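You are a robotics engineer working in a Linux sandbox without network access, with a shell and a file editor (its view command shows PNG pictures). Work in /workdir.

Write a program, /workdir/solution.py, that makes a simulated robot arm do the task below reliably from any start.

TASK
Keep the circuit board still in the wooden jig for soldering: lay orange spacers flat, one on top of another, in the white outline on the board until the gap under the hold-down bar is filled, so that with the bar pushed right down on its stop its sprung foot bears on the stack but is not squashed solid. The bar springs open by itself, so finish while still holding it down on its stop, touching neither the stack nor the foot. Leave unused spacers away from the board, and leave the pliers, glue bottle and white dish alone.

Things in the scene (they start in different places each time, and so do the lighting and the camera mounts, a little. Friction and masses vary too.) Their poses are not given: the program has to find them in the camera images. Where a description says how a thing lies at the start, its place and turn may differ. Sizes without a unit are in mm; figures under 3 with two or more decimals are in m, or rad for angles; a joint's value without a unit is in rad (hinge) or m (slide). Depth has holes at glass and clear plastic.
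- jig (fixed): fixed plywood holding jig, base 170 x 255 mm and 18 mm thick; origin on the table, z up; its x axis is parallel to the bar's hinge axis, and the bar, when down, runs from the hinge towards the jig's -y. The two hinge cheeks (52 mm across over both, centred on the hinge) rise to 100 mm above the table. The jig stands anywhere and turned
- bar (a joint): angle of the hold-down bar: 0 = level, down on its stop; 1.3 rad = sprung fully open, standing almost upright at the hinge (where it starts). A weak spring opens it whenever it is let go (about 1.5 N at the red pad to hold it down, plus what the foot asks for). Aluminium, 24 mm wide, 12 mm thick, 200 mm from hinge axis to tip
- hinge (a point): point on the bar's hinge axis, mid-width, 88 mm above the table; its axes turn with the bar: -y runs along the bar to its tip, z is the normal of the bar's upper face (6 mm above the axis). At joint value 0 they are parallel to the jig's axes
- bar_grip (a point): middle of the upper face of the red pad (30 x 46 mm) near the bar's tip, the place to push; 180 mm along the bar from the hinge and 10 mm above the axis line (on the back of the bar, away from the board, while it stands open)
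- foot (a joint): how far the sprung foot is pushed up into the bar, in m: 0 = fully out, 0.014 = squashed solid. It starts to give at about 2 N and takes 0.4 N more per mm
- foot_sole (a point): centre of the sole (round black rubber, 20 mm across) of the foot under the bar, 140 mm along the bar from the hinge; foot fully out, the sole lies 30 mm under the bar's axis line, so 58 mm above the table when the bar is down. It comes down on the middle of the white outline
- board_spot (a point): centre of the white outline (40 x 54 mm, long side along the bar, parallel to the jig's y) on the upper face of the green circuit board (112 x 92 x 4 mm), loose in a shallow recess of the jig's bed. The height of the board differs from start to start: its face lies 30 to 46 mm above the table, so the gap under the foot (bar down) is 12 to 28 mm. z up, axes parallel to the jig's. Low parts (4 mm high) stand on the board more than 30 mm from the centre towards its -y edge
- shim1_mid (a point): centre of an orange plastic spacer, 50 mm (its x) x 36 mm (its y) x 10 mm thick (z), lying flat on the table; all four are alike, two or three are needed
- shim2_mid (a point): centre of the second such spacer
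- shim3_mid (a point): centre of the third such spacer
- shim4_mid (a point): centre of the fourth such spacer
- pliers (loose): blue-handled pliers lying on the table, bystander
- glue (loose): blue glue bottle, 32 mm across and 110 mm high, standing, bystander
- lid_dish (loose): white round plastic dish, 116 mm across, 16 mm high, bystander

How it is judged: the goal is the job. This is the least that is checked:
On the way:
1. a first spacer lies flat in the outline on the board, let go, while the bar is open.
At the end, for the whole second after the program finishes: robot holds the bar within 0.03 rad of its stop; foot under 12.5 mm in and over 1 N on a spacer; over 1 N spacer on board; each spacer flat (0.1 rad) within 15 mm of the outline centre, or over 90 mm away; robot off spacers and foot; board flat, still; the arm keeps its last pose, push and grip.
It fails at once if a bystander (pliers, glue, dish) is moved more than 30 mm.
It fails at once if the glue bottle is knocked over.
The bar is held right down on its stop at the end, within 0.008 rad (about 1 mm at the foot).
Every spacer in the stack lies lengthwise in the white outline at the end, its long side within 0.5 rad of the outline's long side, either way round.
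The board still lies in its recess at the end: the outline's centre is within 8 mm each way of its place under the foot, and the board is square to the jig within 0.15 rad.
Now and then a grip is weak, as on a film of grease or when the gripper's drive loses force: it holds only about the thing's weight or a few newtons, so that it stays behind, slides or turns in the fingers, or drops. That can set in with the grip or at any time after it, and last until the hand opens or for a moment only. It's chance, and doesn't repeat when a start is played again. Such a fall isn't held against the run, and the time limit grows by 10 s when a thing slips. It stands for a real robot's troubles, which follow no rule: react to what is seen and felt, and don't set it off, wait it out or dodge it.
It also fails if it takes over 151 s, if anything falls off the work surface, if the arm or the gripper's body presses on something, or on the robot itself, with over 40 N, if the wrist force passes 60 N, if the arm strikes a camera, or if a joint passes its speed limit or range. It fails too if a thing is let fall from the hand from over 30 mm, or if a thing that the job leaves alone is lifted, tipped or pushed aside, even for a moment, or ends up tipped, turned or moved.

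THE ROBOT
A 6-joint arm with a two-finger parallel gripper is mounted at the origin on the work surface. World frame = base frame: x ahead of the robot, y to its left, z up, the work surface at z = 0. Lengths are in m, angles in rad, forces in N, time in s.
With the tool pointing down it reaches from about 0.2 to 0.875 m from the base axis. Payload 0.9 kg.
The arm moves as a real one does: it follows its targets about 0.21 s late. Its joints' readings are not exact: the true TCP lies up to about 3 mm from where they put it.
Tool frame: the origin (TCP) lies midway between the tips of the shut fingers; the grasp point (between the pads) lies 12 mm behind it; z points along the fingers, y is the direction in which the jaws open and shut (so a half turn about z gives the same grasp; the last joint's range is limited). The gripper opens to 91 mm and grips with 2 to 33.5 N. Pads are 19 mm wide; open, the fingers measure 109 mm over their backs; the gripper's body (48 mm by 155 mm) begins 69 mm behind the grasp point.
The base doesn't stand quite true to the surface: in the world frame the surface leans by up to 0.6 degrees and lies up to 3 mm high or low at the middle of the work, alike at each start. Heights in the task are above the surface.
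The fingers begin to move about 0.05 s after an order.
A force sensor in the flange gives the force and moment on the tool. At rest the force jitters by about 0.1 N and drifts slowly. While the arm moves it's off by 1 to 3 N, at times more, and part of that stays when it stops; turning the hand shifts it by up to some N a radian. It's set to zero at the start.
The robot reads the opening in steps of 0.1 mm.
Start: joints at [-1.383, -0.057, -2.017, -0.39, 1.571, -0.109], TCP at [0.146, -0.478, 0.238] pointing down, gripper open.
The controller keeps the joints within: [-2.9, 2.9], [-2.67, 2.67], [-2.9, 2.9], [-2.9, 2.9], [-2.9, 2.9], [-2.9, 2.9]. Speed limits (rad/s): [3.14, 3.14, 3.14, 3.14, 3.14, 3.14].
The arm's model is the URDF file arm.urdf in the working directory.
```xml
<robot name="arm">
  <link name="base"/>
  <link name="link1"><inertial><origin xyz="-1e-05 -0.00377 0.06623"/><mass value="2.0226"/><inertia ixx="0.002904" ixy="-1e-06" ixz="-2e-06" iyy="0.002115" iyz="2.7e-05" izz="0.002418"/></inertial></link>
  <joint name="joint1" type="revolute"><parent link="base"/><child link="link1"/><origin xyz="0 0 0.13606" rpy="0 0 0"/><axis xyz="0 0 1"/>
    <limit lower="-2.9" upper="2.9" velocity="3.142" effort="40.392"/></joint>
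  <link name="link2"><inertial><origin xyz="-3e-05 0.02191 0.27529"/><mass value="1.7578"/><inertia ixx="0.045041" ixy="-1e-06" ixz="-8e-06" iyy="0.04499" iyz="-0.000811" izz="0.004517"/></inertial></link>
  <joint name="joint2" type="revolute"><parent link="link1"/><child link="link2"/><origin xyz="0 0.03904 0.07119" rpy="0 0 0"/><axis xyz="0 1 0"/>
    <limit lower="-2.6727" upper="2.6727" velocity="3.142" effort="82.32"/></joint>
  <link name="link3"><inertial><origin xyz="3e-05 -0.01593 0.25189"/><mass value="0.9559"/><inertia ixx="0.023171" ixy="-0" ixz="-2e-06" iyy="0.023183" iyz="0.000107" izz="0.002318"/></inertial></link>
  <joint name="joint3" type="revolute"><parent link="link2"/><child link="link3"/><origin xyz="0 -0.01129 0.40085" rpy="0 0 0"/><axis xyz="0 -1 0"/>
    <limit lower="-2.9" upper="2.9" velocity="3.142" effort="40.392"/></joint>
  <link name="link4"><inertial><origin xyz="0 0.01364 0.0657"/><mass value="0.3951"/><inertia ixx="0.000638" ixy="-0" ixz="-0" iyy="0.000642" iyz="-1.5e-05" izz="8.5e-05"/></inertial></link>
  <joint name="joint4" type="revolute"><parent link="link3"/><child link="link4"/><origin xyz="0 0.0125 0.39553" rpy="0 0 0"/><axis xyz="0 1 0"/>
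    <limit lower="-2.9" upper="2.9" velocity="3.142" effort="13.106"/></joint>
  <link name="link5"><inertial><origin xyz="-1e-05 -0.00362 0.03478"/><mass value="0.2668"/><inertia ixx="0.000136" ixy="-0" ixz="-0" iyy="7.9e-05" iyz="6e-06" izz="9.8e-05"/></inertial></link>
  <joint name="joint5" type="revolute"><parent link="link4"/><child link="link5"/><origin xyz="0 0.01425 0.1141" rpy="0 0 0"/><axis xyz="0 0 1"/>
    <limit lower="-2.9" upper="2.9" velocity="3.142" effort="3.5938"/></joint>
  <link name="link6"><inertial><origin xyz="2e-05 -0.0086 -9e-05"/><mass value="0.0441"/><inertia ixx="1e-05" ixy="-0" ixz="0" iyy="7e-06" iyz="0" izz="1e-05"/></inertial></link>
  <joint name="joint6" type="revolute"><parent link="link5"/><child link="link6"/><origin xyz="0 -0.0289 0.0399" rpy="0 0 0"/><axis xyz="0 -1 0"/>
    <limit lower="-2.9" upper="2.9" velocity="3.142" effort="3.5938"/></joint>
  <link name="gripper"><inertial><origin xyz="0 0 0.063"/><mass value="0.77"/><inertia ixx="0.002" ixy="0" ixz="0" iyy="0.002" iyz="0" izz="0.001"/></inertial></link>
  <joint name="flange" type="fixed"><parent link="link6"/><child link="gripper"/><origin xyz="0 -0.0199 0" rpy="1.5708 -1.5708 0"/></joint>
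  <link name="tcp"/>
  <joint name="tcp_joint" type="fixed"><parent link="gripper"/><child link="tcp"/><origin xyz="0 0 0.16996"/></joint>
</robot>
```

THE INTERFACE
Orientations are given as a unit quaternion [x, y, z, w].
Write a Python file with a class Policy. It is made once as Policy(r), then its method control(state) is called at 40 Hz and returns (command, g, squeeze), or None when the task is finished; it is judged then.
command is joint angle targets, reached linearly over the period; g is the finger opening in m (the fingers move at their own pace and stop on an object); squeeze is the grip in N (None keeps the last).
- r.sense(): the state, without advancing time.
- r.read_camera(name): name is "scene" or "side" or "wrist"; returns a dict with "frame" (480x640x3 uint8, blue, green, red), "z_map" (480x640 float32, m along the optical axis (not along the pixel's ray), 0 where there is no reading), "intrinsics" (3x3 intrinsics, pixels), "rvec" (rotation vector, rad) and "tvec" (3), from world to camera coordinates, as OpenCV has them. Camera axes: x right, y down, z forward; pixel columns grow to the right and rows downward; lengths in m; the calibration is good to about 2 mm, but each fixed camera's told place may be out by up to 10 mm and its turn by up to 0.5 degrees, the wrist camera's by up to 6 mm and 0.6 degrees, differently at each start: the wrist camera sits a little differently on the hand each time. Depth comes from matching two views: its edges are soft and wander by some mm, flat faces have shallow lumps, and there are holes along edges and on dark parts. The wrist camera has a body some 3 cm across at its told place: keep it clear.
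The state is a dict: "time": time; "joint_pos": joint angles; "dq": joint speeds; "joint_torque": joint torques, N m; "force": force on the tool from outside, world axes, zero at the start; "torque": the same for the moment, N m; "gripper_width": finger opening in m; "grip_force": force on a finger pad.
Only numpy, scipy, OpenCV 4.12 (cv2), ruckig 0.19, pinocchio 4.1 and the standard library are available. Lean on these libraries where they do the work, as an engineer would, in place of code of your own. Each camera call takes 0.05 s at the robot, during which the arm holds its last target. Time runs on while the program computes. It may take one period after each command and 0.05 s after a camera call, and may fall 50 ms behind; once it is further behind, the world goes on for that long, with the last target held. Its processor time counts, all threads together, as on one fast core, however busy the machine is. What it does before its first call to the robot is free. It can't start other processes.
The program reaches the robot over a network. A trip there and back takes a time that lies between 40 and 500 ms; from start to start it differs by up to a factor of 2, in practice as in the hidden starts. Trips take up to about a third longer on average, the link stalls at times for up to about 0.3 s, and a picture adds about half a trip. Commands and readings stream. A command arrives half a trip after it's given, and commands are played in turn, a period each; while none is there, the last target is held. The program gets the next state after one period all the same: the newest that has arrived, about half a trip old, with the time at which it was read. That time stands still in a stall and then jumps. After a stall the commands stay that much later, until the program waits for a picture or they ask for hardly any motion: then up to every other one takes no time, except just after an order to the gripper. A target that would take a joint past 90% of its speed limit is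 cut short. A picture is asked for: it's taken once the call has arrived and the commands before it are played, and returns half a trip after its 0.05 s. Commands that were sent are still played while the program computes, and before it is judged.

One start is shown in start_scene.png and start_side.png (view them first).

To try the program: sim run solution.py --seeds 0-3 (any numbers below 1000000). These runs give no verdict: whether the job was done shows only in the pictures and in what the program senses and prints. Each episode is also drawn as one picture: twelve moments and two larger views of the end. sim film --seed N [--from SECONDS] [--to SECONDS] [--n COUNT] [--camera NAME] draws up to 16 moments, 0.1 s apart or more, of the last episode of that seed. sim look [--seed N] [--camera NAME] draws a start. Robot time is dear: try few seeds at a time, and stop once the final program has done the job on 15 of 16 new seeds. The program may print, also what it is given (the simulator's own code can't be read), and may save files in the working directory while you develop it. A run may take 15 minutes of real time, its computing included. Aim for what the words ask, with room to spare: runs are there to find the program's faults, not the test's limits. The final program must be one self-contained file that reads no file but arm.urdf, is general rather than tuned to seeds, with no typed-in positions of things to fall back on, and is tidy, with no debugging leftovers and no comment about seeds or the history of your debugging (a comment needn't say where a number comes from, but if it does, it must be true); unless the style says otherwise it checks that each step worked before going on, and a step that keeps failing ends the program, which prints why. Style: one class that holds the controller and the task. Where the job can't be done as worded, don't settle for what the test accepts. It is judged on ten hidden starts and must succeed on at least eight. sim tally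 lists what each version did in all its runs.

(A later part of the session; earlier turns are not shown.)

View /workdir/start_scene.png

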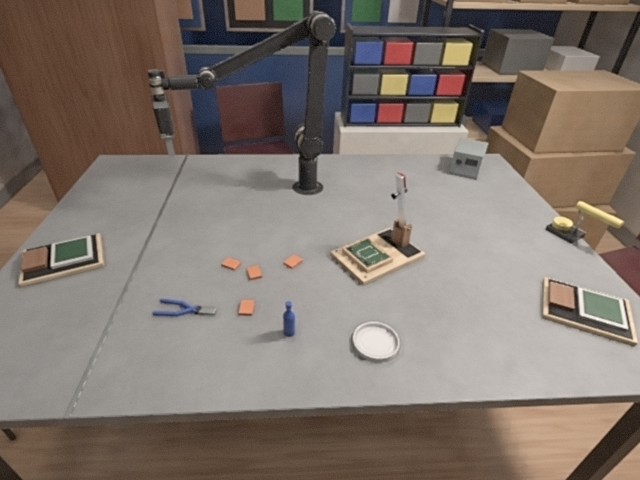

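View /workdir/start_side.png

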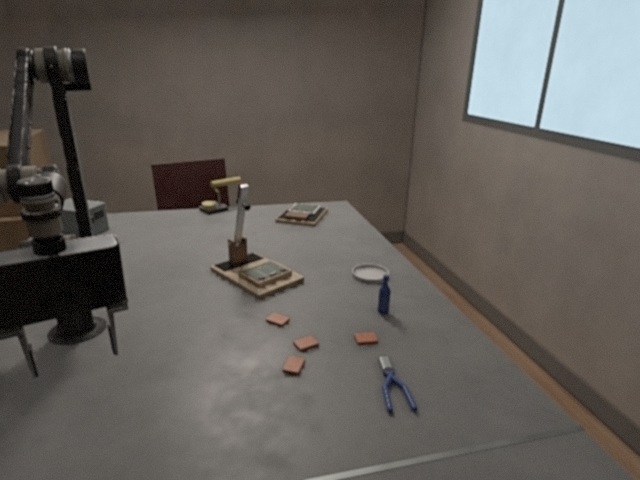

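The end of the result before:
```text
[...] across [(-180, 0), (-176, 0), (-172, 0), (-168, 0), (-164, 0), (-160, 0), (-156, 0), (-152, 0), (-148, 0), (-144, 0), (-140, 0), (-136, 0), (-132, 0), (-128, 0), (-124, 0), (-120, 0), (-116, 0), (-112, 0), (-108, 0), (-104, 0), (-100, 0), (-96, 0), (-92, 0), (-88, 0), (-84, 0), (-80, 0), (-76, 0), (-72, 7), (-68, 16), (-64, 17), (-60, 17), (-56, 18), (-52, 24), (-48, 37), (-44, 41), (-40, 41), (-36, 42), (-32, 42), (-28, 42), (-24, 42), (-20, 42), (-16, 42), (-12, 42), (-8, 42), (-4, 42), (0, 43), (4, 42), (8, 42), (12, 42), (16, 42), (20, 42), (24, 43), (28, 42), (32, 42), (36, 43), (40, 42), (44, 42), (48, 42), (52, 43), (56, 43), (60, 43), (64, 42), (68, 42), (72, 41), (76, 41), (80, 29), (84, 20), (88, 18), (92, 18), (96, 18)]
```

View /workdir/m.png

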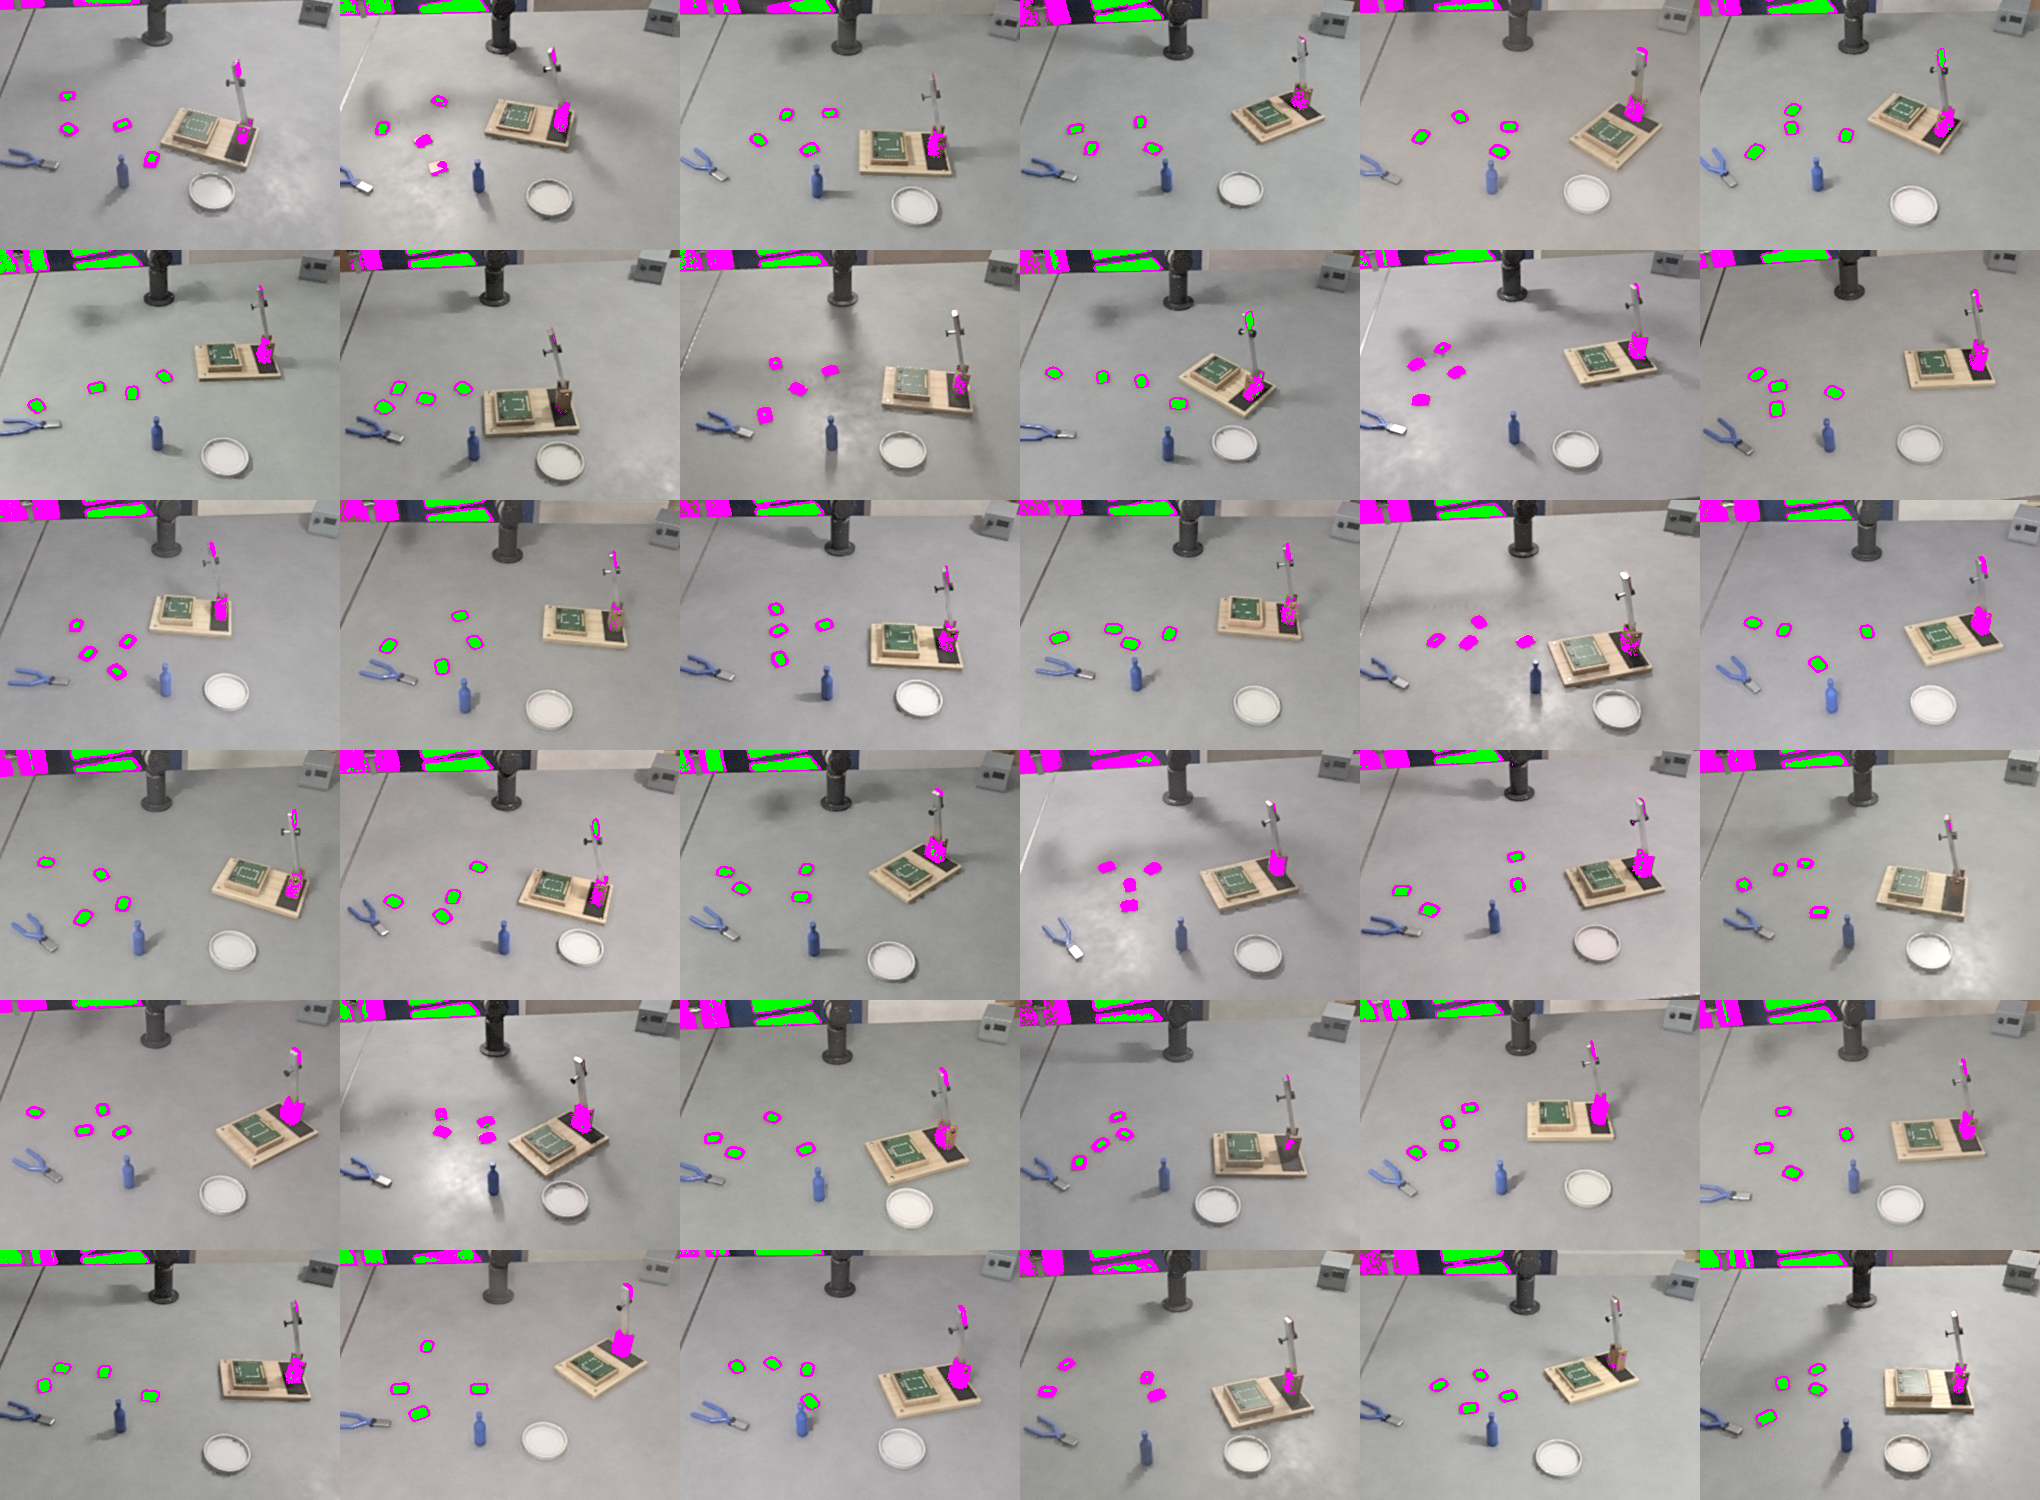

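```bash
cd /workdir; cat > solution.py <<'E'
"""Stack spacers on the circuit board in the jig, then hold the bar down on its stop.

The fixed cameras give a rough map and the wrist camera measures everything that is touched.
The hand always points down, so a pose is (x, y, z, yaw), with the yaw towards the side that
carries the camera. Steps that take time are generators that yield once per control period.
Units are m, rad, N and s.
"""
from collections import deque
from itertools import product
from types import SimpleNamespace

import cv2
import numpy as np
import pinocchio as pin
from ruckig import InputParameter, Ruckig, Trajectory
from scipy import ndimage

PERIOD = 0.025
UP = np.array([0.0, 0.0, 1.0])

# The things.
SPACER_LENGTH, SPACER_WIDTH, SPACER_THICKNESS = 0.050, 0.036, 0.010
OUTLINE_LENGTH, OUTLINE_WIDTH = 0.054, 0.040
BASE_LENGTH, BASE_WIDTH = 0.255, 0.170
BASE_TO_OUTLINE = 0.045     # from the middle of the jig's base, along the bar
HINGE_HEIGHT = 0.088
BAR_LENGTH, BAR_OPEN = 0.200, 1.3
PAD_ALONG, PAD_ABOVE = 0.180, 0.010
FOOT_ALONG, SOLE_HEIGHT, FOOT_TRAVEL = 0.140, 0.058, 0.0125
BAR_SPRING, FOOT_PRELOAD, FOOT_RATE = 1.5, 2.0, 400.0
GLUE_RADIUS, GLUE_HEIGHT = 0.016, 0.110

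# The robot.
REACH = (0.2, 0.85)
SHOULDER_OFFSET = 0.0545    # of the arm's plane from the base axis
WRIST_RANGE = 2.85
FULL_OPENING = 0.091
FINGER_HALF_WIDTH, FINGER_THICKNESS = 0.009, 0.009

# The way of working.
SQUEEZE = 15.0
BITE = 0.0075               # how far the fingertips reach down a spacer's sides
HOVER = 0.035               # fingertips above the stack, for carrying and for close views
OVERVIEW = 0.2              # fingertips above the table, for a view of the whole jig
KEEP_CLEAR = 0.008          # least distance of the hand from the bar and the bottle
BOARD_ZONE = 0.098          # no spacer but the stack may be this near the outline's centre
TOUCH_FORCE = 4.5
STOP_FORCE = 8.0            # push on the pad beyond what the springs ask for
MAX_SETBACKS = 6


class Policy:
    def __init__(self, r):
        self.r = r
        self.model = pin.buildModelFromUrdf("arm.urdf")
        self.data = self.model.createData()
        self.tcp_frame = self.model.getFrameId("tcp")
        self.rng = np.random.default_rng(0)
        rows, columns = np.mgrid[:480, :640]
        self.pixels = np.dstack([columns, rows, np.ones_like(rows)]).astype(np.float32)

        self.state = r.sense()
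        self.forces = deque(maxlen=4)
        self.joints = np.array(self.state["joint_pos"])
        self.pose = self.pose_of(self.forward(self.joints))
        self.opening = FULL_OPENING

        self.mount = None               # the wrist camera in the tool frame, as told
        self.eye_shift = np.zeros(3)    # sideways correction of that, in the tool frame
        self.tip_offset = None          # TCP height at a touch, less the height seen
        self.spot = None                # centre of the outline
        self.jig_yaw = None             # direction from the hinge to the outline
        self.board_height = 0.0         # of self.spot above the table
        self.glue = []                  # where each fixed camera saw the bottle
        self.loose = []                 # rough poses of the spacers on the table
        self.vacant = []                # poses on the table that spacers were taken from
        self.layers = 0
        self.steps = self.task()

    def control(self, state):
        self.state = state
        self.forces.append(state["force"])
        try:
            next(self.steps)
        except StopIteration:
            return None
        except RuntimeError as reason:
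            print(f"Giving up: {reason}.")
            return None
        return self.joints, self.opening, SQUEEZE

    # ---------------------------------------------------------------- the task

    def task(self):
        self.calibrate_wrist_camera()
        views = [self.picture("scene"), self.picture("side")]
        self.find_jig(views)
        self.find_glue(views)
        self.find_loose_spacers(views)
        yield from self.measure_board()
        gap = SOLE_HEIGHT - self.board_height
        needed = round((gap + FOOT_TRAVEL / 2) / SPACER_THICKNESS)
        print(f"The gap is {gap * 1000:.1f} mm and takes {needed} spacers.")
        yield from self.build_stack(needed)
        yield from self.hold_bar_down(needed * SPACER_THICKNESS - gap)

    def measure_board(self):
        """Fix the outline's pose and height, first from afar and then from close by."""
        for height in (0.11, HOVER):
            for shift in (0.0, 0.025, 0.05):
                above = self.spot + shift * self.heading(self.jig_yaw) + height * UP
                view = yield from self.look_from(self.facing_bar(above))
                if self.find_outline(view):
                    break
            else:
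                raise RuntimeError("the white outline is not to be seen")
        if abs(self.axis_turn(self.facing_bar(self.spot)[3], self.jig_yaw)) > 0.1:
            raise RuntimeError("the wrist cannot turn far enough for the way the jig stands")

    def build_stack(self, needed):
        """Lay spacers until the stack is seen to be complete, with no other spacer near it."""
        stray, setbacks = None, 0
        while stray is not None or self.layers < needed:
            before = self.layers
            if stray is None:
                trouble = yield from self.fetch_spacer()
                trouble = trouble or (yield from self.lay_spacer())
            else:
                trouble = yield from self.move_stray(stray, needed)
            if self.holding():
                yield from self.park_spacer()
            stray = yield from self.inspect_stack(needed, wide=bool(trouble or stray))
            if not trouble and (stray is not None or self.layers < min(before + 1, needed)):
                trouble = "the spacer did not end up in the outline"
            if trouble:
                setbacks += 1
                if setbacks > MAX_SETBACKS:
                    raise RuntimeError(f"stacking keeps failing, last because {trouble}")
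                print(f"Setback at {self.state['time']:.0f} s: {trouble}.")
                self.loose = []

    def fetch_spacer(self):
        """Pick up the free spacer nearest the jig. Returns what went wrong, if anything."""
        trouble = "no spacer on the table can be gripped"
        if not self.loose:
            self.find_loose_spacers([self.picture("scene"), self.picture("side")])
        while self.loose:
            rough = self.loose.pop(0)
            for _ in range(3):
                grasp = yield from self.study_spacer(rough)
                if grasp is None:
                    break
                trouble = yield from self.pick(grasp)
                if not trouble:
                    self.vacant.append(grasp.site)
                    return None
                print(f"Gripping again at {self.state['time']:.0f} s: {trouble}.")
        return trouble

    def lay_spacer(self):
        """Put the held spacer on the stack. Returns what went wrong, if anything."""
        view = yield from self.look_from(self.facing_bar(self.stack_top() + HOVER * UP))
        if not self.holding():
            return "the spacer dropped on the way"
        face = self.held_face(view)
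        if (face is None or not face.whole or face.tilt > 0.2
                or abs(self.axis_turn(face.yaw, self.jig_yaw)) > 0.3):
            return "the spacer sits askew in the fingers"
        yield from self.set_down(view, face, np.r_[self.stack_top(), self.jig_yaw])
        return None

    def move_stray(self, stray, needed):
        """Pick up a misplaced spacer and stack it if it can be. Returns what went wrong."""
        grasp = yield from self.study_spacer(np.r_[stray.centre, stray.yaw])
        if grasp is None:
            return "a misplaced spacer on the jig cannot be gripped"
        trouble = yield from self.pick(grasp)
        if trouble:
            return trouble
        other = yield from self.inspect_stack(needed, wide=True)
        if other is None and self.layers < needed:
            return (yield from self.lay_spacer())
        return None

    def park_spacer(self):
        """Lay the held spacer back on the table, where it can be gripped afresh."""
        site = max(self.vacant, key=lambda place: self.distance(place, self.spot))
        self.vacant = [place for place in self.vacant if place is not site]
        view = yield from self.look_from(self.pose_over(site))
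        if self.holding():
            yield from self.set_down(view, self.held_face(view), site[:3])

    def inspect_stack(self, needed, wide):
        """Count the stack's layers. Returns a spacer that has to be moved first, if any."""
        if wide:
            above = np.r_[(self.spot + 0.02 * self.heading(self.jig_yaw))[:2], OVERVIEW]
        else:
            above = self.stack_top() + (SPACER_THICKNESS + HOVER) * UP
        view = yield from self.look_from(self.facing_bar(above))
        faces = [face for face in self.spacer_faces(view)
                 if self.distance(face.centre, self.spot) < BOARD_ZONE
                 and face.centre[2] < self.spot[2] + 0.07]
        faces.sort(key=lambda face: -face.centre[2])
        top = next((face for face in faces if self.in_outline(face)), None)
        self.layers = round((top.centre[2] - self.spot[2]) / SPACER_THICKNESS) if top else 0
        stray = next((face for face in faces if face is not top), None)
        buried = (top and stray and stray.tilt < 0.1 and stray.centre[2] < top.centre[2] - 0.005
                  and self.distance(stray.centre, top.centre) < SPACER_WIDTH)
        return top if buried or self.layers > needed else stray

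    def in_outline(self, face):
        return (face.whole and face.tilt < 0.07 and self.distance(face.centre, self.spot) < 0.004
                and abs(self.axis_turn(face.yaw, self.jig_yaw)) < 0.12)

    def hold_bar_down(self, foot_in):
        """Swing the bar down with the shut fingertips on its pad and lean it on its stop."""
        springs = BAR_SPRING + (FOOT_PRELOAD + FOOT_RATE * foot_in) * FOOT_ALONG / PAD_ALONG
        behind, nearly_down = BAR_OPEN + 0.15, 0.02
        stop = self.pose_on_pad(0.0)[2]
        for _ in range(2):
            self.opening = 0.0
            yield from self.travel(self.pose_on_pad(behind))
            yield from self.settle()
            rest = self.force()
            reached = yield from self.swing_bar(behind, nearly_down, rest)
            if reached == nearly_down:
                yield from self.lean(springs + STOP_FORCE, rest, stop - 0.008)
            push, high = (self.force() - rest)[2], self.tcp()[2] - stop
            if push > springs + STOP_FORCE / 2 and abs(high) < 0.002:
                print(f"Holding the bar on its stop with {push:.1f} N, "
                      f"the foot about {foot_in * 1000:.1f} mm in.")
                return
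            print(f"The bar is not on its stop: {push:.1f} N at {high * 1000:+.1f} mm.")
            if high > -0.005:
                yield from self.swing_bar(reached, behind)
        raise RuntimeError("the bar does not come down on its stop")

    def swing_bar(self, start, end, rest=None):
        """Follow the pad's arc and return the angle reached. With `rest`, stop if it jams."""
        yield from self.move(self.pose_on_pad(start))
        for share in self.profile(abs(end - start) * PAD_ALONG, speed=0.07, acceleration=0.1):
            angle = start + share * (end - start)
            self.aim(self.pose_on_pad(angle))
            yield
            if rest is not None and np.linalg.norm(self.force() - rest) > 16.0:
                return angle
        return end

    # ---------------------------------------------------------------- handling a spacer

    def study_spacer(self, rough):
        """Look closely at the spacer near a rough pose and return a grasp for it, if any."""
        view = yield from self.look_from(self.pose_over(rough))
        faces = [face for face in self.spacer_faces(view)
                 if self.distance(face.centre, rough) < 0.035]
        if not faces:
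            return None
        return self.plan_grasp(view, min(faces, key=lambda f: self.distance(f.centre, rough)))

    def plan_grasp(self, view, face):
        """The best grasp that has room for the fingers and the hand, or None."""
        hand = self.grow(view.points[..., 2] > view.hand[2] - 0.012, 8)
        around = view.points[~hand & (self.distance(view.points, face.centre) < 0.07)]
        across = np.cross(face.normal, face.axis)
        sides = ((across, face.axis, face.width, 0.0), (face.axis, across, face.length, 8.0))
        options = []
        for (jaw, free, width, penalty), slide, play, flip in product(
                sides, (0.0, -0.012, 0.012), (0.011, 0.006), (-1, 1)):
            middle = face.centre + slide * free
            yaw = np.arctan2(jaw[1], jaw[0]) + flip * np.pi / 2
            opening = width + 2 * play
            local = np.abs((around - middle) @ self.yaw_matrix(yaw))
            under = ((local[:, 0] < FINGER_HALF_WIDTH + 0.002)
                     & (local[:, 1] > opening / 2 - 0.001)
                     & (local[:, 1] < opening / 2 + FINGER_THICKNESS + 0.001))
            edge = middle[2] - abs(jaw[2]) * width / 2
            tip = edge - BITE
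            if under.sum() > 20:
                tip = max(tip, np.sort(around[under, 2])[-20] + 0.001)
            pose = self.reachable(np.r_[middle[:2], tip], yaw)
            if (edge - tip < 0.0035 or opening > FULL_OPENING
                    or abs(self.axis_turn(pose[3], yaw)) > 0.01
                    or self.clearance(pose, opening) < KEEP_CLEAR):
                continue
            cost = (penalty + 25 * abs(jaw[2]) + 250 * abs(slide) - 200 * play
                    + 1000 * (tip - edge) + abs(pose[3] - self.pose[3]))
            options.append((cost, pose, opening, width))
        if not options:
            return None
        _, pose, opening, width = min(options, key=lambda option: option[0])
        table = view.table @ np.r_[face.centre[:2], 1.0]
        return SimpleNamespace(
            pose=pose, opening=opening, width=width, site=np.r_[face.centre[:2], table, pose[3]],
            plain=face.whole and face.tilt < 0.07 and face.centre[2] - table < 0.013)

    def pick(self, grasp):
        """Grip a spacer and lift it a little. Returns what went wrong, if anything."""
        rest = self.force()
        self.opening = grasp.opening
        yield from self.travel(np.r_[grasp.pose[:2], self.pose[2], grasp.pose[3]])
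        if self.tip_offset is None:
            yield from self.touch_table(grasp.site[2], rest)
        depth = grasp.pose[2] + self.tip_offset
        yield from self.move_to_height(depth + (0.0 if grasp.plain else 0.012))
        if (yield from self.lower(depth, rest)):
            yield from self.move_to_height(self.pose[2] + 0.0015)

        self.opening = max(grasp.width - 0.02, 0.0)
        if not (yield from self.wait_for(lambda: self.state["grip_force"] > SQUEEZE / 2, 2.0)):
            yield from self.let_go(grasp.opening)
            return "the fingers got no firm hold"
        yield from self.move_to_height(self.pose[2] + 0.02)
        view = yield from self.look()
        if not self.holding():
            return "the spacer stayed behind"
        face = self.held_face(view)
        if grasp.plain and (face is None or face.tilt > 0.15
                            or face.centre[2] + self.tip_offset - view.hand[2] < 0.003):
            yield from self.set_down(view, face, grasp.site[:3])
            return "the spacer slid in the fingers"
        return None

    def touch_table(self, table, rest):
        """Tie the wrist camera's heights to the fingertips by feeling for the table."""
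        yield from self.move_to_height(table + 0.007)
        if not (yield from self.lower(table - 0.009, rest, lead=0.0013)):
            raise RuntimeError("the table is not felt where it is seen")
        self.tip_offset = self.pose[2] - table

    def set_down(self, view, face, site):
        """Lower the held spacer on to a point, turned to the site's yaw if it has one."""
        rest = self.force()
        if face is None:
            pose, slack = np.r_[site[:3] + self.tip_offset * UP, self.pose[3]], SPACER_WIDTH
        else:
            turn = self.axis_turn(face.yaw, site[3]) if len(site) > 3 else 0.0
            offset = self.yaw_matrix(turn) @ (face.centre - view.hand[:3])
            pose = self.reachable(site[:3] + SPACER_THICKNESS * UP - offset, view.hand[3] + turn)
            # The quick part ends above where the spacer would lie if it dropped meanwhile.
            slack = BITE + 0.001 + SPACER_LENGTH / 2 * np.sin(face.tilt)
        yield from self.move(np.r_[pose[:2], min(pose[2] + slack, self.pose[2]), pose[3]])
        yield from self.lower(pose[2], rest, while_holding=True)
        if self.holding():
            yield from self.let_go(self.state["gripper_width"] + 0.014)
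        else:
            yield from self.move_to_height(self.pose[2] + HOVER)

    def let_go(self, opening):
        self.opening = opening
        if not (yield from self.wait_for(
                lambda: self.state["gripper_width"] > opening - 0.008, 3.0)):
            raise RuntimeError("the gripper does not open")
        yield from self.move_to_height(self.pose[2] + BITE + HOVER)

    def holding(self):
        """Whether something keeps the fingers from shutting as far as they were told to."""
        return self.state["gripper_width"] > self.opening + 0.006

    # ---------------------------------------------------------------- places and clearances

    def stack_top(self):
        return self.spot + self.layers * SPACER_THICKNESS * UP

    def bar_point(self, angle, along, above):
        ahead = self.heading(self.jig_yaw)
        hinge = self.spot - FOOT_ALONG * ahead + (HINGE_HEIGHT - self.board_height) * UP
        cos, sin = np.cos(angle), np.sin(angle)
        return hinge + along * (cos * ahead + sin * UP) + above * (cos * UP - sin * ahead)

    def pose_on_pad(self, angle):
        """The fingertips' leading edge pivots on the pad, so that they end on its middle."""
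        edge = self.bar_point(angle, PAD_ALONG + FINGER_HALF_WIDTH, PAD_ABOVE)
        return self.facing_bar(
            edge - FINGER_HALF_WIDTH * self.heading(self.jig_yaw) + self.tip_offset * UP)

    def facing_bar(self, point):
        """The pose at a point that has the camera on the side away from the hinge."""
        return self.reachable(point, self.jig_yaw)

    def pose_over(self, site):
        """A pose for looking at a site: along its yaw and low if there is room for that."""
        low = max(site[2] + 0.05, self.stack_top()[2] + HOVER)
        nearest = self.jig_yaw + self.axis_turn(self.jig_yaw, site[3])
        for height, yaw in product((low, max(low, 0.15)), (nearest, nearest + np.pi, self.jig_yaw)):
            pose = self.reachable(np.r_[site[:2], height], yaw, spare=0.3)
            if (abs(self.axis_turn(pose[3], yaw)) < 0.01 or yaw == self.jig_yaw) and \
                    self.clearance(pose, FULL_OPENING) > KEEP_CLEAR:
                return pose
        raise RuntimeError("the hand has no room above a spacer")

    @staticmethod
    def arm_yaw(point):
        return np.arctan2(point[1], point[0]) - np.arcsin(SHOULDER_OFFSET / np.hypot(*point[:2]))

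    def reachable(self, point, yaw, spare=0.0):
        """The pose at a point with the nearest yaw that the last joint's range allows."""
        arm = self.arm_yaw(point)
        wrist = (yaw - arm + np.pi) % (2 * np.pi) - np.pi
        return np.r_[point, arm + np.clip(wrist, spare - WRIST_RANGE, WRIST_RANGE - spare)]

    def map_obstacles(self):
        """Cover the hinge, the open bar with its foot, and the bottle with spheres."""
        hinge = self.bar_point(0.0, 0.0, 0.0)
        spheres = [[*(hinge - down * UP), 0.034] for down in (0.005, 0.03, 0.055)]
        spheres += [[*self.bar_point(BAR_OPEN, along, 0.0), 0.017]
                    for along in np.linspace(0.0, BAR_LENGTH, 17)]
        spheres += [[*self.bar_point(BAR_OPEN, FOOT_ALONG, above), 0.012]
                    for above in (-0.025, 0.025)]
        spheres += [[*place, z, GLUE_RADIUS + 0.008] for place in self.glue
                    for z in np.linspace(0.01, GLUE_HEIGHT - 0.01, 7)]
        self.obstacles = np.array(spheres)

    def clearance(self, pose, opening):
        """Least distance between the obstacles and boxes round the hand and the wrist."""
        jaw = opening / 2
        boxes = (  # yaw, centre above the TCP, half sizes
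            (pose[3], (0.0, 0.0, 0.036), (0.010, jaw + FINGER_THICKNESS, 0.036)),   # fingers
            (pose[3], (0.0, 0.0, 0.076), (0.020, jaw + 0.035, 0.006)),              # carriages
            (pose[3], (0.0, 0.0, 0.125), (0.024, 0.078, 0.045)),                    # body
            (pose[3], (0.06, 0.013, 0.15), (0.04, 0.02, 0.02)),                     # camera
            (self.arm_yaw(pose), (-0.077, 0.0, 0.215), (0.11, 0.035, 0.04)))        # wrist
        offsets, radii = self.obstacles[:, :3] - pose[:3], self.obstacles[:, 3]
        gaps = (np.maximum(np.abs(offsets @ self.yaw_matrix(yaw) - centre) - half, 0.0)
                for yaw, centre, half in boxes)
        return min((np.linalg.norm(gap, axis=1) - radii).min() for gap in gaps)

    # ---------------------------------------------------------------- seeing

    def picture(self, name):
        """Take a picture and give each pixel a world point and a height above the table."""
        shot = self.r.read_camera(name)
        rotation = cv2.Rodrigues(np.asarray(shot["rvec"], float))[0]
        camera = pin.SE3(rotation, np.ravel(shot["tvec"]).astype(float)).inverse()
        view = SimpleNamespace(image=shot["frame"], eye=camera.translation.copy(),
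                               projection=np.asarray(shot["intrinsics"]) @ rotation)
        if name == "wrist":
            if self.mount is None:
                self.mount = self.forward(self.joints).inverse() * camera
            view.tool = camera * self.mount.inverse()
            view.hand = self.pose_of(view.tool)
            view.eye += view.tool.rotation @ self.eye_shift
        depth = cv2.medianBlur(shot["z_map"], 3)
        depth[depth == 0] = np.nan
        view.rays = cv2.transform(self.pixels, np.linalg.inv(view.projection))
        view.points = view.eye.astype(np.float32) + view.rays * depth[..., None]

        sample = view.points[::5, ::5].reshape(-1, 3)
        sample = sample[self.in_reach(sample)]
        design = np.c_[sample[:, :2], np.ones(len(sample))]
        view.table = np.zeros(3)
        for band in (0.014, 0.004, 0.002, 0.0015) if name == "wrist" else (0.03, 0.01, 0.006):
            near = np.abs(sample[:, 2] - design @ view.table) < band
            view.table = np.linalg.lstsq(design[near], sample[near, 2], rcond=None)[0]
        view.height = view.points @ np.float32([*-view.table[:2], 1.0]) - view.table[2]
        return view

    def look(self):
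        yield from self.pause(0.45)
        view = self.picture("wrist")
        yield from self.pause(self.forces.maxlen * PERIOD)
        return view

    def look_from(self, pose):
        if not self.holding():
            self.opening = FULL_OPENING
        yield from self.travel(pose)
        return (yield from self.look())

    def calibrate_wrist_camera(self):
        """Shift the camera so that the open fingers are seen where they are."""
        view = self.picture("wrist")
        x, y, z = ((view.points.reshape(-1, 3) - view.tool.translation) @ view.tool.rotation).T
        pads = (z > -0.033) & (z < -0.01) & (np.abs(np.abs(y) - FULL_OPENING / 2) < 0.015)
        if min((pads & (y < 0)).sum(), (pads & (y > 0)).sum()) < 200:
            raise RuntimeError("the wrist camera does not see the fingers")
        front = np.percentile(x[pads], 85)
        inner = pads & (x < front - 0.003) & (x > front - 0.012)
        middle = (np.median(y[inner & (y < 0)]) + np.median(y[inner & (y > 0)])) / 2
        self.eye_shift = np.array([FINGER_HALF_WIDTH - front, -middle, 0.0])

    def find_jig(self, views):
        """The jig is a slab of the right size with something tall towards one end."""
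        for view in views:
            slabs = self.in_reach(view.points) & (view.height > 0.011) & (view.height < 0.055)
            tall = view.points[(view.height > 0.07) & (view.height < 0.2), :2]
            for box, slab in self.blobs(ndimage.binary_opening(slabs), 500):
                centre, length, width, yaw = self.rectangle(view.points[box][slab, :2])
                post = tall[self.distance(tall, centre) < BASE_LENGTH / 2]
                if (abs(length - BASE_LENGTH) > 0.05 or abs(width - BASE_WIDTH) > 0.05
                        or len(post) < 50):
                    continue
                if (centre - np.median(post, axis=0)) @ self.heading(yaw)[:2] < 0:
                    yaw += np.pi
                self.jig_yaw = yaw
                self.board_height = np.percentile(view.height[box][slab], 85)
                self.spot = np.r_[centre, self.board_height] + BASE_TO_OUTLINE * self.heading(yaw)
                return
        raise RuntimeError("the jig is not to be seen")

    def find_glue(self, views):
        for view in views:
            blue, _, red = cv2.split(view.image.astype(np.float32))
            bottle = ((blue > 1.35 * red + 8) & self.in_reach(view.points)
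                      & (view.height > 0.035) & (view.height < GLUE_HEIGHT))
            for box, blob in self.blobs(bottle, 40):
                front = np.median(view.points[box][blob, :2], axis=0)
                away = (front - view.eye[:2]) / self.distance(front, view.eye)
                self.glue.append(front + GLUE_RADIUS / 2 * away)
        if not self.glue:
            raise RuntimeError("the glue bottle is not to be seen, so it cannot be avoided")
        self.map_obstacles()

    def find_loose_spacers(self, views):
        """List the orange patches on the table, those nearest the board first."""
        self.loose = []
        hinge = self.bar_point(0.0, 0.0, 0.0)
        for view in views:
            low = self.in_reach(view.points) & (np.abs(view.height - 0.01) < 0.02)
            normal = np.r_[-view.table[:2], 1.0]
            level = (view.table[2] + SPACER_THICKNESS / 2) * UP
            for box, blob in self.blobs(self.orange(view, 0.07) & low, 30):
                patch = self.on_plane(view, view.rays[box][blob], level, normal)
                centre, length, _, yaw = self.rectangle(patch[:, :2])
                if (0.025 < length < 0.12 and self.distance(centre, hinge) > 0.07
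                        and self.distance(centre, self.spot) > BASE_WIDTH / 2
                        and all(self.distance(centre, known) > 0.035 for known in self.loose)):
                    self.loose.append(np.r_[centre, SPACER_THICKNESS, yaw])
        self.loose.sort(key=lambda place: (
            any(self.distance(place, bottle) < 0.11 for bottle in self.glue),
            self.distance(place, self.spot)))

    def find_outline(self, view):
        """Match the outline in a top view of the board. Returns whether it was found."""
        board = self.distance(view.points, self.spot) < 0.022
        if board.sum() < 500:
            return False
        middle = np.r_[self.spot[:2], np.median(view.points[board, 2])]
        step, size, rim = 0.0005, 280, 8
        length, width = round(OUTLINE_LENGTH / step), round(OUTLINE_WIDTH / step)
        template = np.zeros((width + 2 * rim + 1, length + 2 * rim + 1), np.float32)
        cv2.rectangle(template, (rim, rim), (rim + length, rim + width), 1.0, 2)
        template = cv2.GaussianBlur(template, (0, 0), 1.5)
        whiteness = view.image.min(axis=2)
        lines = cv2.morphologyEx(whiteness, cv2.MORPH_TOPHAT, np.ones((11, 11), np.uint8))
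        matches = []
        for yaw in self.jig_yaw + np.linspace(-0.2, 0.2, 41):
            axes = step * self.yaw_matrix(yaw)[:, :2]
            corner = middle - axes @ (size / 2, size / 2)
            top = cv2.warpPerspective(lines, view.projection @ np.c_[axes, corner - view.eye],
                                      (size, size), flags=cv2.INTER_LINEAR | cv2.WARP_INVERSE_MAP)
            scores = cv2.matchTemplate(top.astype(np.float32), template, cv2.TM_CCOEFF_NORMED)
            _, score, _, (u, v) = cv2.minMaxLoc(scores)
            matches.append((score, yaw, corner + axes @ (u + rim + length / 2, v + rim + width / 2)))
        score, yaw, spot = max(matches, key=lambda match: match[0])
        if score < 0.55:
            return False
        self.jig_yaw, self.spot = yaw, spot
        self.board_height = float(np.median(view.height[board]))
        self.map_obstacles()
        return True

    def spacer_faces(self, view):
        """The upward faces of the spacers in a wrist view, told apart by their planes."""
        orange = self.orange(view, 0.13)
        hinge = self.bar_point(0.0, 0.0, 0.0)
        faces = []
        for box, blob in self.blobs(orange, 300):
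            points = view.points[box]
            left = ndimage.binary_erosion(blob, iterations=2) & np.isfinite(points[..., 2])
            while left.sum() > 200:
                origin, normal = self.dominant_plane(points[left])
                flat = left & (np.abs((points - origin) @ normal) < 0.002)
                labels, count = ndimage.label(ndimage.binary_opening(flat, iterations=3))
                if count == 0:
                    break
                core = labels == np.argmax(np.bincount(labels.ravel())[1:]) + 1
                # Depth is soft at the edges, so the colour image says where the face ends.
                patch = blob & self.grow(core, 2.2 / np.linalg.norm(origin - view.eye))
                left &= ~patch
                if normal[2] < 0.5 or self.distance(origin, hinge) < 0.04:
                    continue
                top = self.on_plane(view, view.rays[box][patch], origin, normal)
                # Pixels on a spacer's sides have no more orange a thickness below them.
                below = (top - SPACER_THICKNESS * normal - view.eye) @ view.projection.T
                top = top[ndimage.map_coordinates(orange, below.T[[1, 0]] / below.T[2], order=0)]
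                if len(top) > 200:
                    faces.append(self.describe_face(top, origin, normal))
        return [face for face in faces if face.width > 0.007 and face.length > 0.02]

    def describe_face(self, points, origin, normal):
        basis = pin.Quaternion.FromTwoVectors(UP, normal).matrix()[:, :2]
        centre, length, width, angle = self.rectangle((points - origin) @ basis)
        axis = basis @ self.heading(angle)[:2]
        return SimpleNamespace(
            centre=origin + basis @ centre, normal=normal, axis=axis, length=length, width=width,
            yaw=np.arctan2(axis[1], axis[0]), tilt=np.arccos(min(normal[2], 1.0)),
            whole=abs(length - SPACER_LENGTH) < 0.006 and abs(width - SPACER_WIDTH) < 0.006)

    def held_face(self, view):
        faces = [face for face in self.spacer_faces(view)
                 if np.linalg.norm(face.centre - view.hand[:3]) < 0.025]
        return max(faces, key=lambda face: face.length * face.width, default=None)

    @staticmethod
    def orange(view, least_redness):
        blue, green, red = cv2.split(cv2.GaussianBlur(view.image, (3, 3), 0).astype(np.float32))
        mask = (red - green > least_redness * (red + green) + 2) & (green - blue < 0.4 * (red - blue))
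        return cv2.medianBlur(mask.astype(np.uint8), 3) > 0

    # ---------------------------------------------------------------- moving

    def forward(self, joints):
        pin.framesForwardKinematics(self.model, self.data, np.asarray(joints))
        return self.data.oMf[self.tcp_frame].copy()

    def tcp(self):
        return self.forward(self.state["joint_pos"]).translation.copy()

    def force(self):
        return np.mean(self.forces, axis=0)

    def aim(self, pose):
        """Set the joint targets for a pose close to the last one."""
        rotation = pin.rpy.rpyToMatrix(np.pi, 0.0, pose[3])
        joints = self.joints
        for _ in range(3):
            tool = self.forward(joints)
            error = np.r_[pose[:3] - tool.translation, pin.log3(rotation @ tool.rotation.T)]
            jacobian = pin.computeFrameJacobian(
                self.model, self.data, joints, self.tcp_frame, pin.LOCAL_WORLD_ALIGNED)
            joints = joints + np.linalg.solve(jacobian, error)
        if (np.any(np.abs(joints) > self.model.upperPositionLimit)
                or np.any(np.abs(joints - self.joints) > self.model.velocityLimit * PERIOD)):
            raise RuntimeError("the way leads out of the arm's reach")
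        self.joints, self.pose = joints, np.array(pose)

    @staticmethod
    def profile(length, speed, acceleration):
        """The share of a way that is covered after each period of a jerk-limited move."""
        if length < 1e-4:
            return [1.0]
        request, trajectory = InputParameter(1), Trajectory(1)
        request.current_position, request.target_position = [0.0], [length]
        request.max_velocity, request.max_acceleration = [speed], [acceleration]
        request.max_jerk = [8 * acceleration]
        Ruckig(1).calculate(request, trajectory)
        times = np.arange(PERIOD, trajectory.duration, PERIOD)
        return [trajectory.at_time(time)[0][0] / length for time in times] + [1.0]

    def move(self, pose):
        start, way = self.pose, pose - self.pose
        length = max(np.linalg.norm(way[:3]), 0.25 * abs(way[3]))
        for share in self.profile(length, speed=0.35, acceleration=0.9):
            self.aim(start + share * way)
            yield

    def move_to_height(self, height):
        yield from self.move(np.r_[self.pose[:2], height, self.pose[3]])

    def travel(self, pose):
        """Go up, across and down, as low as the stack, the bottle and the bar allow."""
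        lowest = max(self.pose[2], pose[2], self.stack_top()[2] + HOVER)
        opening = max(self.opening, self.state["gripper_width"])
        for height in np.arange(lowest, 0.4, 0.04):
            ends = [np.r_[end[:2], height, end[3]] for end in (self.pose, pose)]
            if all(self.clearance(via, opening) > KEEP_CLEAR for via in np.linspace(*ends, 30)):
                for via in (*ends, pose):
                    yield from self.move(via)
                return
        raise RuntimeError("there is no free way for the hand")

    def lower(self, height, rest, lead=0.002, while_holding=False):
        """Feel the way down to a height. Returns whether a touch ended it sooner.

        The arm is stiff and its readings come late, so the target is never more than `lead`
        below the height last read: that bounds the force, however slow the link is.
        """
        for _ in range(round(20.0 / PERIOD)):
            now = self.tcp()[2]
            if (self.force() - rest)[2] > TOUCH_FORCE and np.abs(self.state["dq"]).max() < 0.03:
                yield from self.move_to_height(now)
                return True
            if now < height + 0.0005 or (while_holding and not self.holding()):
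                return False
            target = min(self.pose[2], max(height, now - lead))
            self.aim(np.r_[self.pose[:2], target, self.pose[3]])
            yield
        raise RuntimeError("the hand does not come down")

    def lean(self, wanted, rest, lowest):
        """Press down in small steps until the push stays near the wanted force."""
        for _ in range(14):
            yield from self.catch_up()
            missing = wanted - (self.force() - rest)[2]
            if -3.0 < missing < 1.5 or self.pose[2] < lowest:
                return
            yield from self.move_to_height(self.pose[2] - np.clip(missing / 8000, -0.001, 0.0012))

    def catch_up(self):
        """Wait until the readings show the outcome of all commands given so far."""
        yield from self.look()

    def settle(self):
        if not (yield from self.wait_for(
                lambda: np.linalg.norm(self.tcp() - self.pose[:3]) < 0.0005, 4.0)):
            raise RuntimeError("the arm does not reach its target")

    @staticmethod
    def pause(duration):
        for _ in range(round(duration / PERIOD)):
            yield

    @staticmethod
    def wait_for(condition, timeout):
        for _ in range(round(timeout / PERIOD)):
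            yield
            if condition():
                return True
        return False

    # ---------------------------------------------------------------- geometry

    @staticmethod
    def pose_of(tool):
        return np.r_[tool.translation, np.arctan2(tool.rotation[1, 0], tool.rotation[0, 0])]

    @staticmethod
    def heading(yaw):
        return np.array([np.cos(yaw), np.sin(yaw), 0.0])

    @staticmethod
    def yaw_matrix(yaw):
        return pin.rpy.rpyToMatrix(0.0, 0.0, float(yaw))

    @staticmethod
    def axis_turn(start, end):
        """The least turn from one direction to another, either way round."""
        return (end - start + np.pi / 2) % np.pi - np.pi / 2

    @staticmethod
    def distance(points, other):
        """Distance as seen from above."""
        return np.hypot(points[..., 0] - other[0], points[..., 1] - other[1])

    def in_reach(self, points):
        radius = self.distance(points, (0.0, 0.0))
        return (radius > REACH[0]) & (radius < REACH[1])

    @staticmethod
    def on_plane(view, rays, origin, normal):
        return view.eye + rays * ((origin - view.eye) @ normal / (rays @ normal))[:, None]

    @staticmethod
    def grow(mask, pixels):
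        return cv2.distanceTransform((~mask).astype(np.uint8), cv2.DIST_L2, 3) <= pixels

    @staticmethod
    def blobs(mask, least_pixels):
        """The large connected parts of a mask, each as a crop and a mask within that."""
        labels, _ = ndimage.label(mask)
        parts = ((box, labels[box] == label)
                 for label, box in enumerate(ndimage.find_objects(labels), 1))
        return [(box, blob) for box, blob in parts if blob.sum() >= least_pixels]

    @staticmethod
    def rectangle(points):
        """Centre, length, width and long direction of the least rectangle round 2D points."""
        centre, (first, second), degrees = cv2.minAreaRect(np.float32(points * 1000))
        angle = np.radians(degrees) + (np.pi / 2 if second > first else 0.0)
        return np.array(centre) / 1000, max(first, second) / 1000, min(first, second) / 1000, angle

    def dominant_plane(self, points):
        """A point and the upward normal of the plane that most of the points lie on (RANSAC)."""
        points = points[::len(points) // 1500 + 1].astype(float)
        a, b, c = self.rng.choice(points, (3, 60), replace=False)
        normals = np.cross(b - a, c - a)
        normals /= np.linalg.norm(normals, axis=1, keepdims=True)
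        best = np.argmax((np.abs(points @ normals.T - (a * normals).sum(axis=1)) < 0.001).sum(axis=0))
        origin, normal = a[best], normals[best]
        for _ in range(3):
            near = points[np.abs((points - origin) @ normal) < 0.001]
            origin, normal = near.mean(axis=0), np.linalg.eigh(np.cov(near.T))[1][:, 0]
        return origin, normal if normal[2] > 0 else -normal
E
cat > devtail.py <<'E'


# ======== development recorder ========
import pickle, time, traceback
np.set_printoptions(precision=1, suppress=True, linewidth=170)
Base = Policy
class Rec:
    def __init__(s, r): s.r = r; s.shots = []
    def sense(s): return s.r.sense()
    def read_camera(s, n):
        c = s.r.read_camera(n); s.shots.append((n, s.r.sense()['time'], c)); return c
class Policy(Base):
    def __init__(s, r):
        s.log = []; super().__init__(Rec(r))
    def say(s, *a): print('%5.1f' % s.state['time'], *a)
    def inject(s, out): return out
    def control(s, st):
        try: out = super().control(st)
        except Exception: print(traceback.format_exc()); out = None
        s.log.append((st, s.pose.copy(), s.opening))
        if out is None:
            s.picture('side'); s.picture('scene')
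            f = 'data/run_%d.pkl' % (time.time() * 1000 % 1e9); print(f)
            pickle.dump(dict(shots=s.r.shots, log=s.log, spot=s.spot, yaw=s.jig_yaw, h=s.board_height, shift=s.eye_shift, tip=s.tip_offset, glue=s.glue), open(f, 'wb'))
            if s.tip_offset is not None: s.say('end high', round((s.tcp()[2] - s.pose_on_pad(0.)[2]) * 1000, 2), 'cmd', round((s.pose[2] - s.pose_on_pad(0.)[2]) * 1000, 2), 'F', s.force(), 'shift', s.eye_shift * 1000, 'tip', round(s.tip_offset * 1000, 1))
            return None
        return s.inject(out)
    def find_outline(s, v):
        p, y = s.spot, s.jig_yaw; ok = super().find_outline(v)
        s.say('outline', ok, s.spot * 1000, 'moved', (s.spot - p) * 1000, round(s.jig_yaw - y, 3), 'h', round(s.board_height * 1000, 2), 'loose', len(s.loose), 'glue', np.ravel(s.glue) * 1000); return ok
    def spacer_faces(s, v):
        fs = super().spacer_faces(v); t = ''
        for f in fs:
            if np.linalg.norm(f.centre - v.hand[:3]) < .025: k, o, y = 'HELD', v.hand[:3], v.hand[3]
            elif s.distance(f.centre, s.spot) < .11: k, o, y = 'JIG', s.spot, s.jig_yaw
            elif s.distance(f.centre, v.hand) < .04: k, o, y = 'tab', v.hand[:3], v.hand[3]
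            else: continue
            t += ' | %s %s %.1fx%.1f yaw %.3f tilt %.3f' % (k, (f.centre - o) @ s.yaw_matrix(y) * 1000, f.length * 1000, f.width * 1000, s.axis_turn(y, f.yaw), f.tilt)
        s.say('#%d' % (len(s.r.shots) - 1), t); return fs
E
cat solution.py devtail.py > dev.py; time sim run dev.py --seeds 0-1
```

```text
seed 0: stopped at 151.01 s: out of time (151.01 s, 0.2 s of it while the program computed)
  peaks (forces smoothed over 0.04 s; joint_speed as a share of its limit): {'wrist_N': 13.9, 'joint_speed': 0.46}
  printed:
      7.2 outline True [435.  119.9  39.7] moved [14.6 -4.1  1.1] 0.05 h 39.83 loose 5 glue [-694.6  329.2  792.7 -115.2  798.9 -117.1]
      9.8 outline True [434.6 120.1  40. ] moved [-0.5  0.2  0.3] 0.0 h 39.79 loose 5 glue [-694.6  329.2  792.7 -115.2  798.9 -117.1]
    The gap is 18.2 mm and takes 2 spacers.
     12.6 #5  | tab [  4.3   8.9 -64.6] 49.7x36.4 yaw -0.015 tilt 0.013
     24.1 #6  | HELD [ 0.5 -0.5 10.2] 48.9x44.6 yaw 0.019 tilt 0.015
     27.5 #7  | HELD [-0.  -0.7 10.1] 48.3x45.1 yaw -0.001 tilt 0.016
     30.1 #8  | HELD [-0.6 -0.5 10.1] 49.1x44.7 yaw -0.007 tilt 0.016
     40.8 #9 
    Setback at 41 s: the spacer sits askew in the fingers.
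     46.0 #12  | tab [  3.    9.6 -65.7] 49.6x36.3 yaw -0.017 tilt 0.006
     50.9 #13  | HELD [ 0.3 -0.8  8.5] 48.6x44.1 yaw -0.006 tilt 0.011
     54.3 #14  | HELD [ 0.1 -0.8  8.5] 48.3x44.6 yaw -0.010 tilt 0.012
     57.0 #15  | HELD [ 0.5 -1.   8.5] 48.8x43.4 yaw 0.051 tilt 0.014
     67.7 #16 
    Setback at 68 s: the spacer sits askew in the fingers.
     72.9 #19  | tab [  2.8   9.  -65.3] 49.5x36.4 yaw -0.016 tilt 0.014
     77.5 #20  | HELD [ 0.2 -0.6  8.7] 48.9x44.9 yaw 0.017 tilt 0.013
     81.0 #21  | HELD [-0.1 -0.8  8.7] 48.3x44.8 yaw -0.011 tilt 0.013
     83.5 #22  | HELD [-0.9 -0.9  8.6] 49.1x44.2 yaw -0.007 tilt 0.015
     94.3 #23 
    Setback at 94 s: the spacer sits askew in the fingers.
     99.6 #26  | tab [  3.8   8.2 -65.4] 49.4x36.2 yaw -0.015 tilt 0.013
    104.7 #27  | HELD [ 0.2 -0.5  8.6] 48.6x43.7 yaw 0.023 tilt 0.013
    107.9 #28  | HELD [-0.2 -0.8  8.6] 48.3x44.8 yaw -0.011 tilt 0.014
    110.6 #29  | HELD [-0.7 -0.9  8.6] 48.8x44.3 yaw -0.007 tilt 0.014
    121.2 #30 
    Setback at 121 s: the spacer sits askew in the fingers.
    126.7 #33  | tab [  3.3   7.6 -65.1] 49.3x36.4 yaw -0.015 tilt 0.013
    131.9 #34  | HELD [ 0.3 -0.7  8.7] 48.7x44.6 yaw 0.027 tilt 0.015
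    135.2 #35  | HELD [-0.3 -1.   8.7] 47.9x44.5 yaw -0.011 tilt 0.013
    137.7 #36  | HELD [-0.7 -0.8  8.7] 48.7x44.2 yaw -0.006 tilt 0.012
    148.4 #37 
    Setback at 148 s: the spacer sits askew in the fingers.
seed 1: stopped at 151.01 s: out of time (151.01 s, 0.19 s of it while the program computed)
  peaks (forces smoothed over 0.04 s; joint_speed as a share of its limit): {'wrist_N': 10.75, 'joint_speed': 0.43}
  printed:
      6.3 outline True [433.7 202.7  43.5] moved [ 10.8 -11.9   1.5] 0.02 h 43.16 loose 4 glue [-687.2  322.5  805.3  -44.1  803.3  -47.9]
      8.6 outline True [433.3 202.4  43.5] moved [-0.4 -0.3  0.1] 0.01 h 43.15 loose 4 glue [-687.2  322.5  805.3  -44.1  803.3  -47.9]
    The gap is 14.8 mm and takes 2 spacers.
     11.3 #5  | tab [ -2.   -3.7 -67.1] 50.0x37.0 yaw 0.018 tilt 0.006
     20.7 #6  | HELD [ 1.4 -0.5 10.3] 50.0x45.2 yaw 0.009 tilt 0.004
     23.9 #7  | HELD [ 1.  -0.2 10.4] 49.2x44.9 yaw 0.015 tilt 0.001
     26.4 #8  | HELD [ 0.8 -0.4 10.3] 48.5x45.5 yaw -0.002 tilt 0.004
     35.6 #9 
    Setback at 36 s: the spacer sits askew in the fingers.
     40.2 #12  | tab [ -2.8  -3.4 -69.2] 50.0x36.9 yaw 0.026 tilt 0.006
     44.4 #13  | HELD [ 0.8 -0.4  8.2] 50.7x45.8 yaw 0.022 tilt 0.001
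     47.7 #14  | HELD [ 0.3 -0.3  8.3] 49.0x45.1 yaw -0.002 tilt 0.002
     50.3 #15  | HELD [ 0.4 -0.6  8.2] 48.7x45.4 yaw -0.018 tilt 0.002
     59.1 #16 
    Setback at 59 s: the spacer sits askew in the fingers.
     63.8 #19  | tab [ -2.9  -2.7 -68.2] 49.9x37.2 yaw -0.041 tilt 0.002
     68.0 #20  | HELD [ 1.1 -0.6  8.2] 50.4x45.4 yaw -0.019 tilt 0.002
     71.3 #21  | HELD [ 0.3 -0.3  8.2] 49.0x45.2 yaw -0.000 tilt 0.002
     73.9 #22  | HELD [ 0.3 -0.5  8.2] 48.3x44.9 yaw 0.000 tilt 0.003
     82.6 #23 
    Setback at 83 s: the spacer sits askew in the fingers.
     87.3 #26  | tab [ -2.5  -3.3 -68.2] 50.2x36.9 yaw 0.039 tilt 0.004
     91.6 #27  | HELD [0.7 0.1 8.3] 50.9x46.3 yaw 0.035 tilt 0.003
     94.8 #28  | HELD [ 0.4 -0.2  8.3] 49.0x45.2 yaw -0.000 tilt 0.002
     97.3 #29  | HELD [-0.2 -0.5  8.3] 49.5x45.6 yaw 0.001 tilt 0.005
    106.4 #30 
    Setback at 106 s: the spacer sits askew in the fingers.
    110.9 #33  | tab [ -2.5  -2.5 -68.1] 50.2x37.1 yaw -0.039 tilt 0.005
    115.2 #34  | HELD [ 0.8 -0.4  8.3] 50.4x45.7 yaw 0.021 tilt 0.000
    118.5 #35  | HELD [ 0.4 -0.3  8.4] 48.9x45.1 yaw -0.001 tilt 0.002
    121.1 #36  | HELD [ 0.4 -0.4  8.3] 48.8x45.6 yaw -0.020 tilt 0.001
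    130.2 #37 
    Setback at 130 s: the spacer sits askew in the fingers.
    134.8 #40  | tab [ -2.2  -2.8 -68.7] 50.2x37.2 yaw -0.072 tilt 0.005
    139.1 #41  | HELD [ 0.5 -0.4  8.3] 50.1x45.7 yaw 0.021 tilt 0.002
    142.4 #42  | HELD [ 0.2 -0.3  8.3] 48.6x45.2 yaw 0.001 tilt 0.004
    145.1 #43  | HELD [-0.2 -0.4  8.3] 48.7x45.3 yaw -0.001 tilt 0.000
seed 0 drawn, picture: /workdir/pics/film_5_0.png
seed 1 drawn, picture: /workdir/pics/film_5_1.png
2 run

real	2m47.178s
user	0m0.037s
sys	0m0.014s
```

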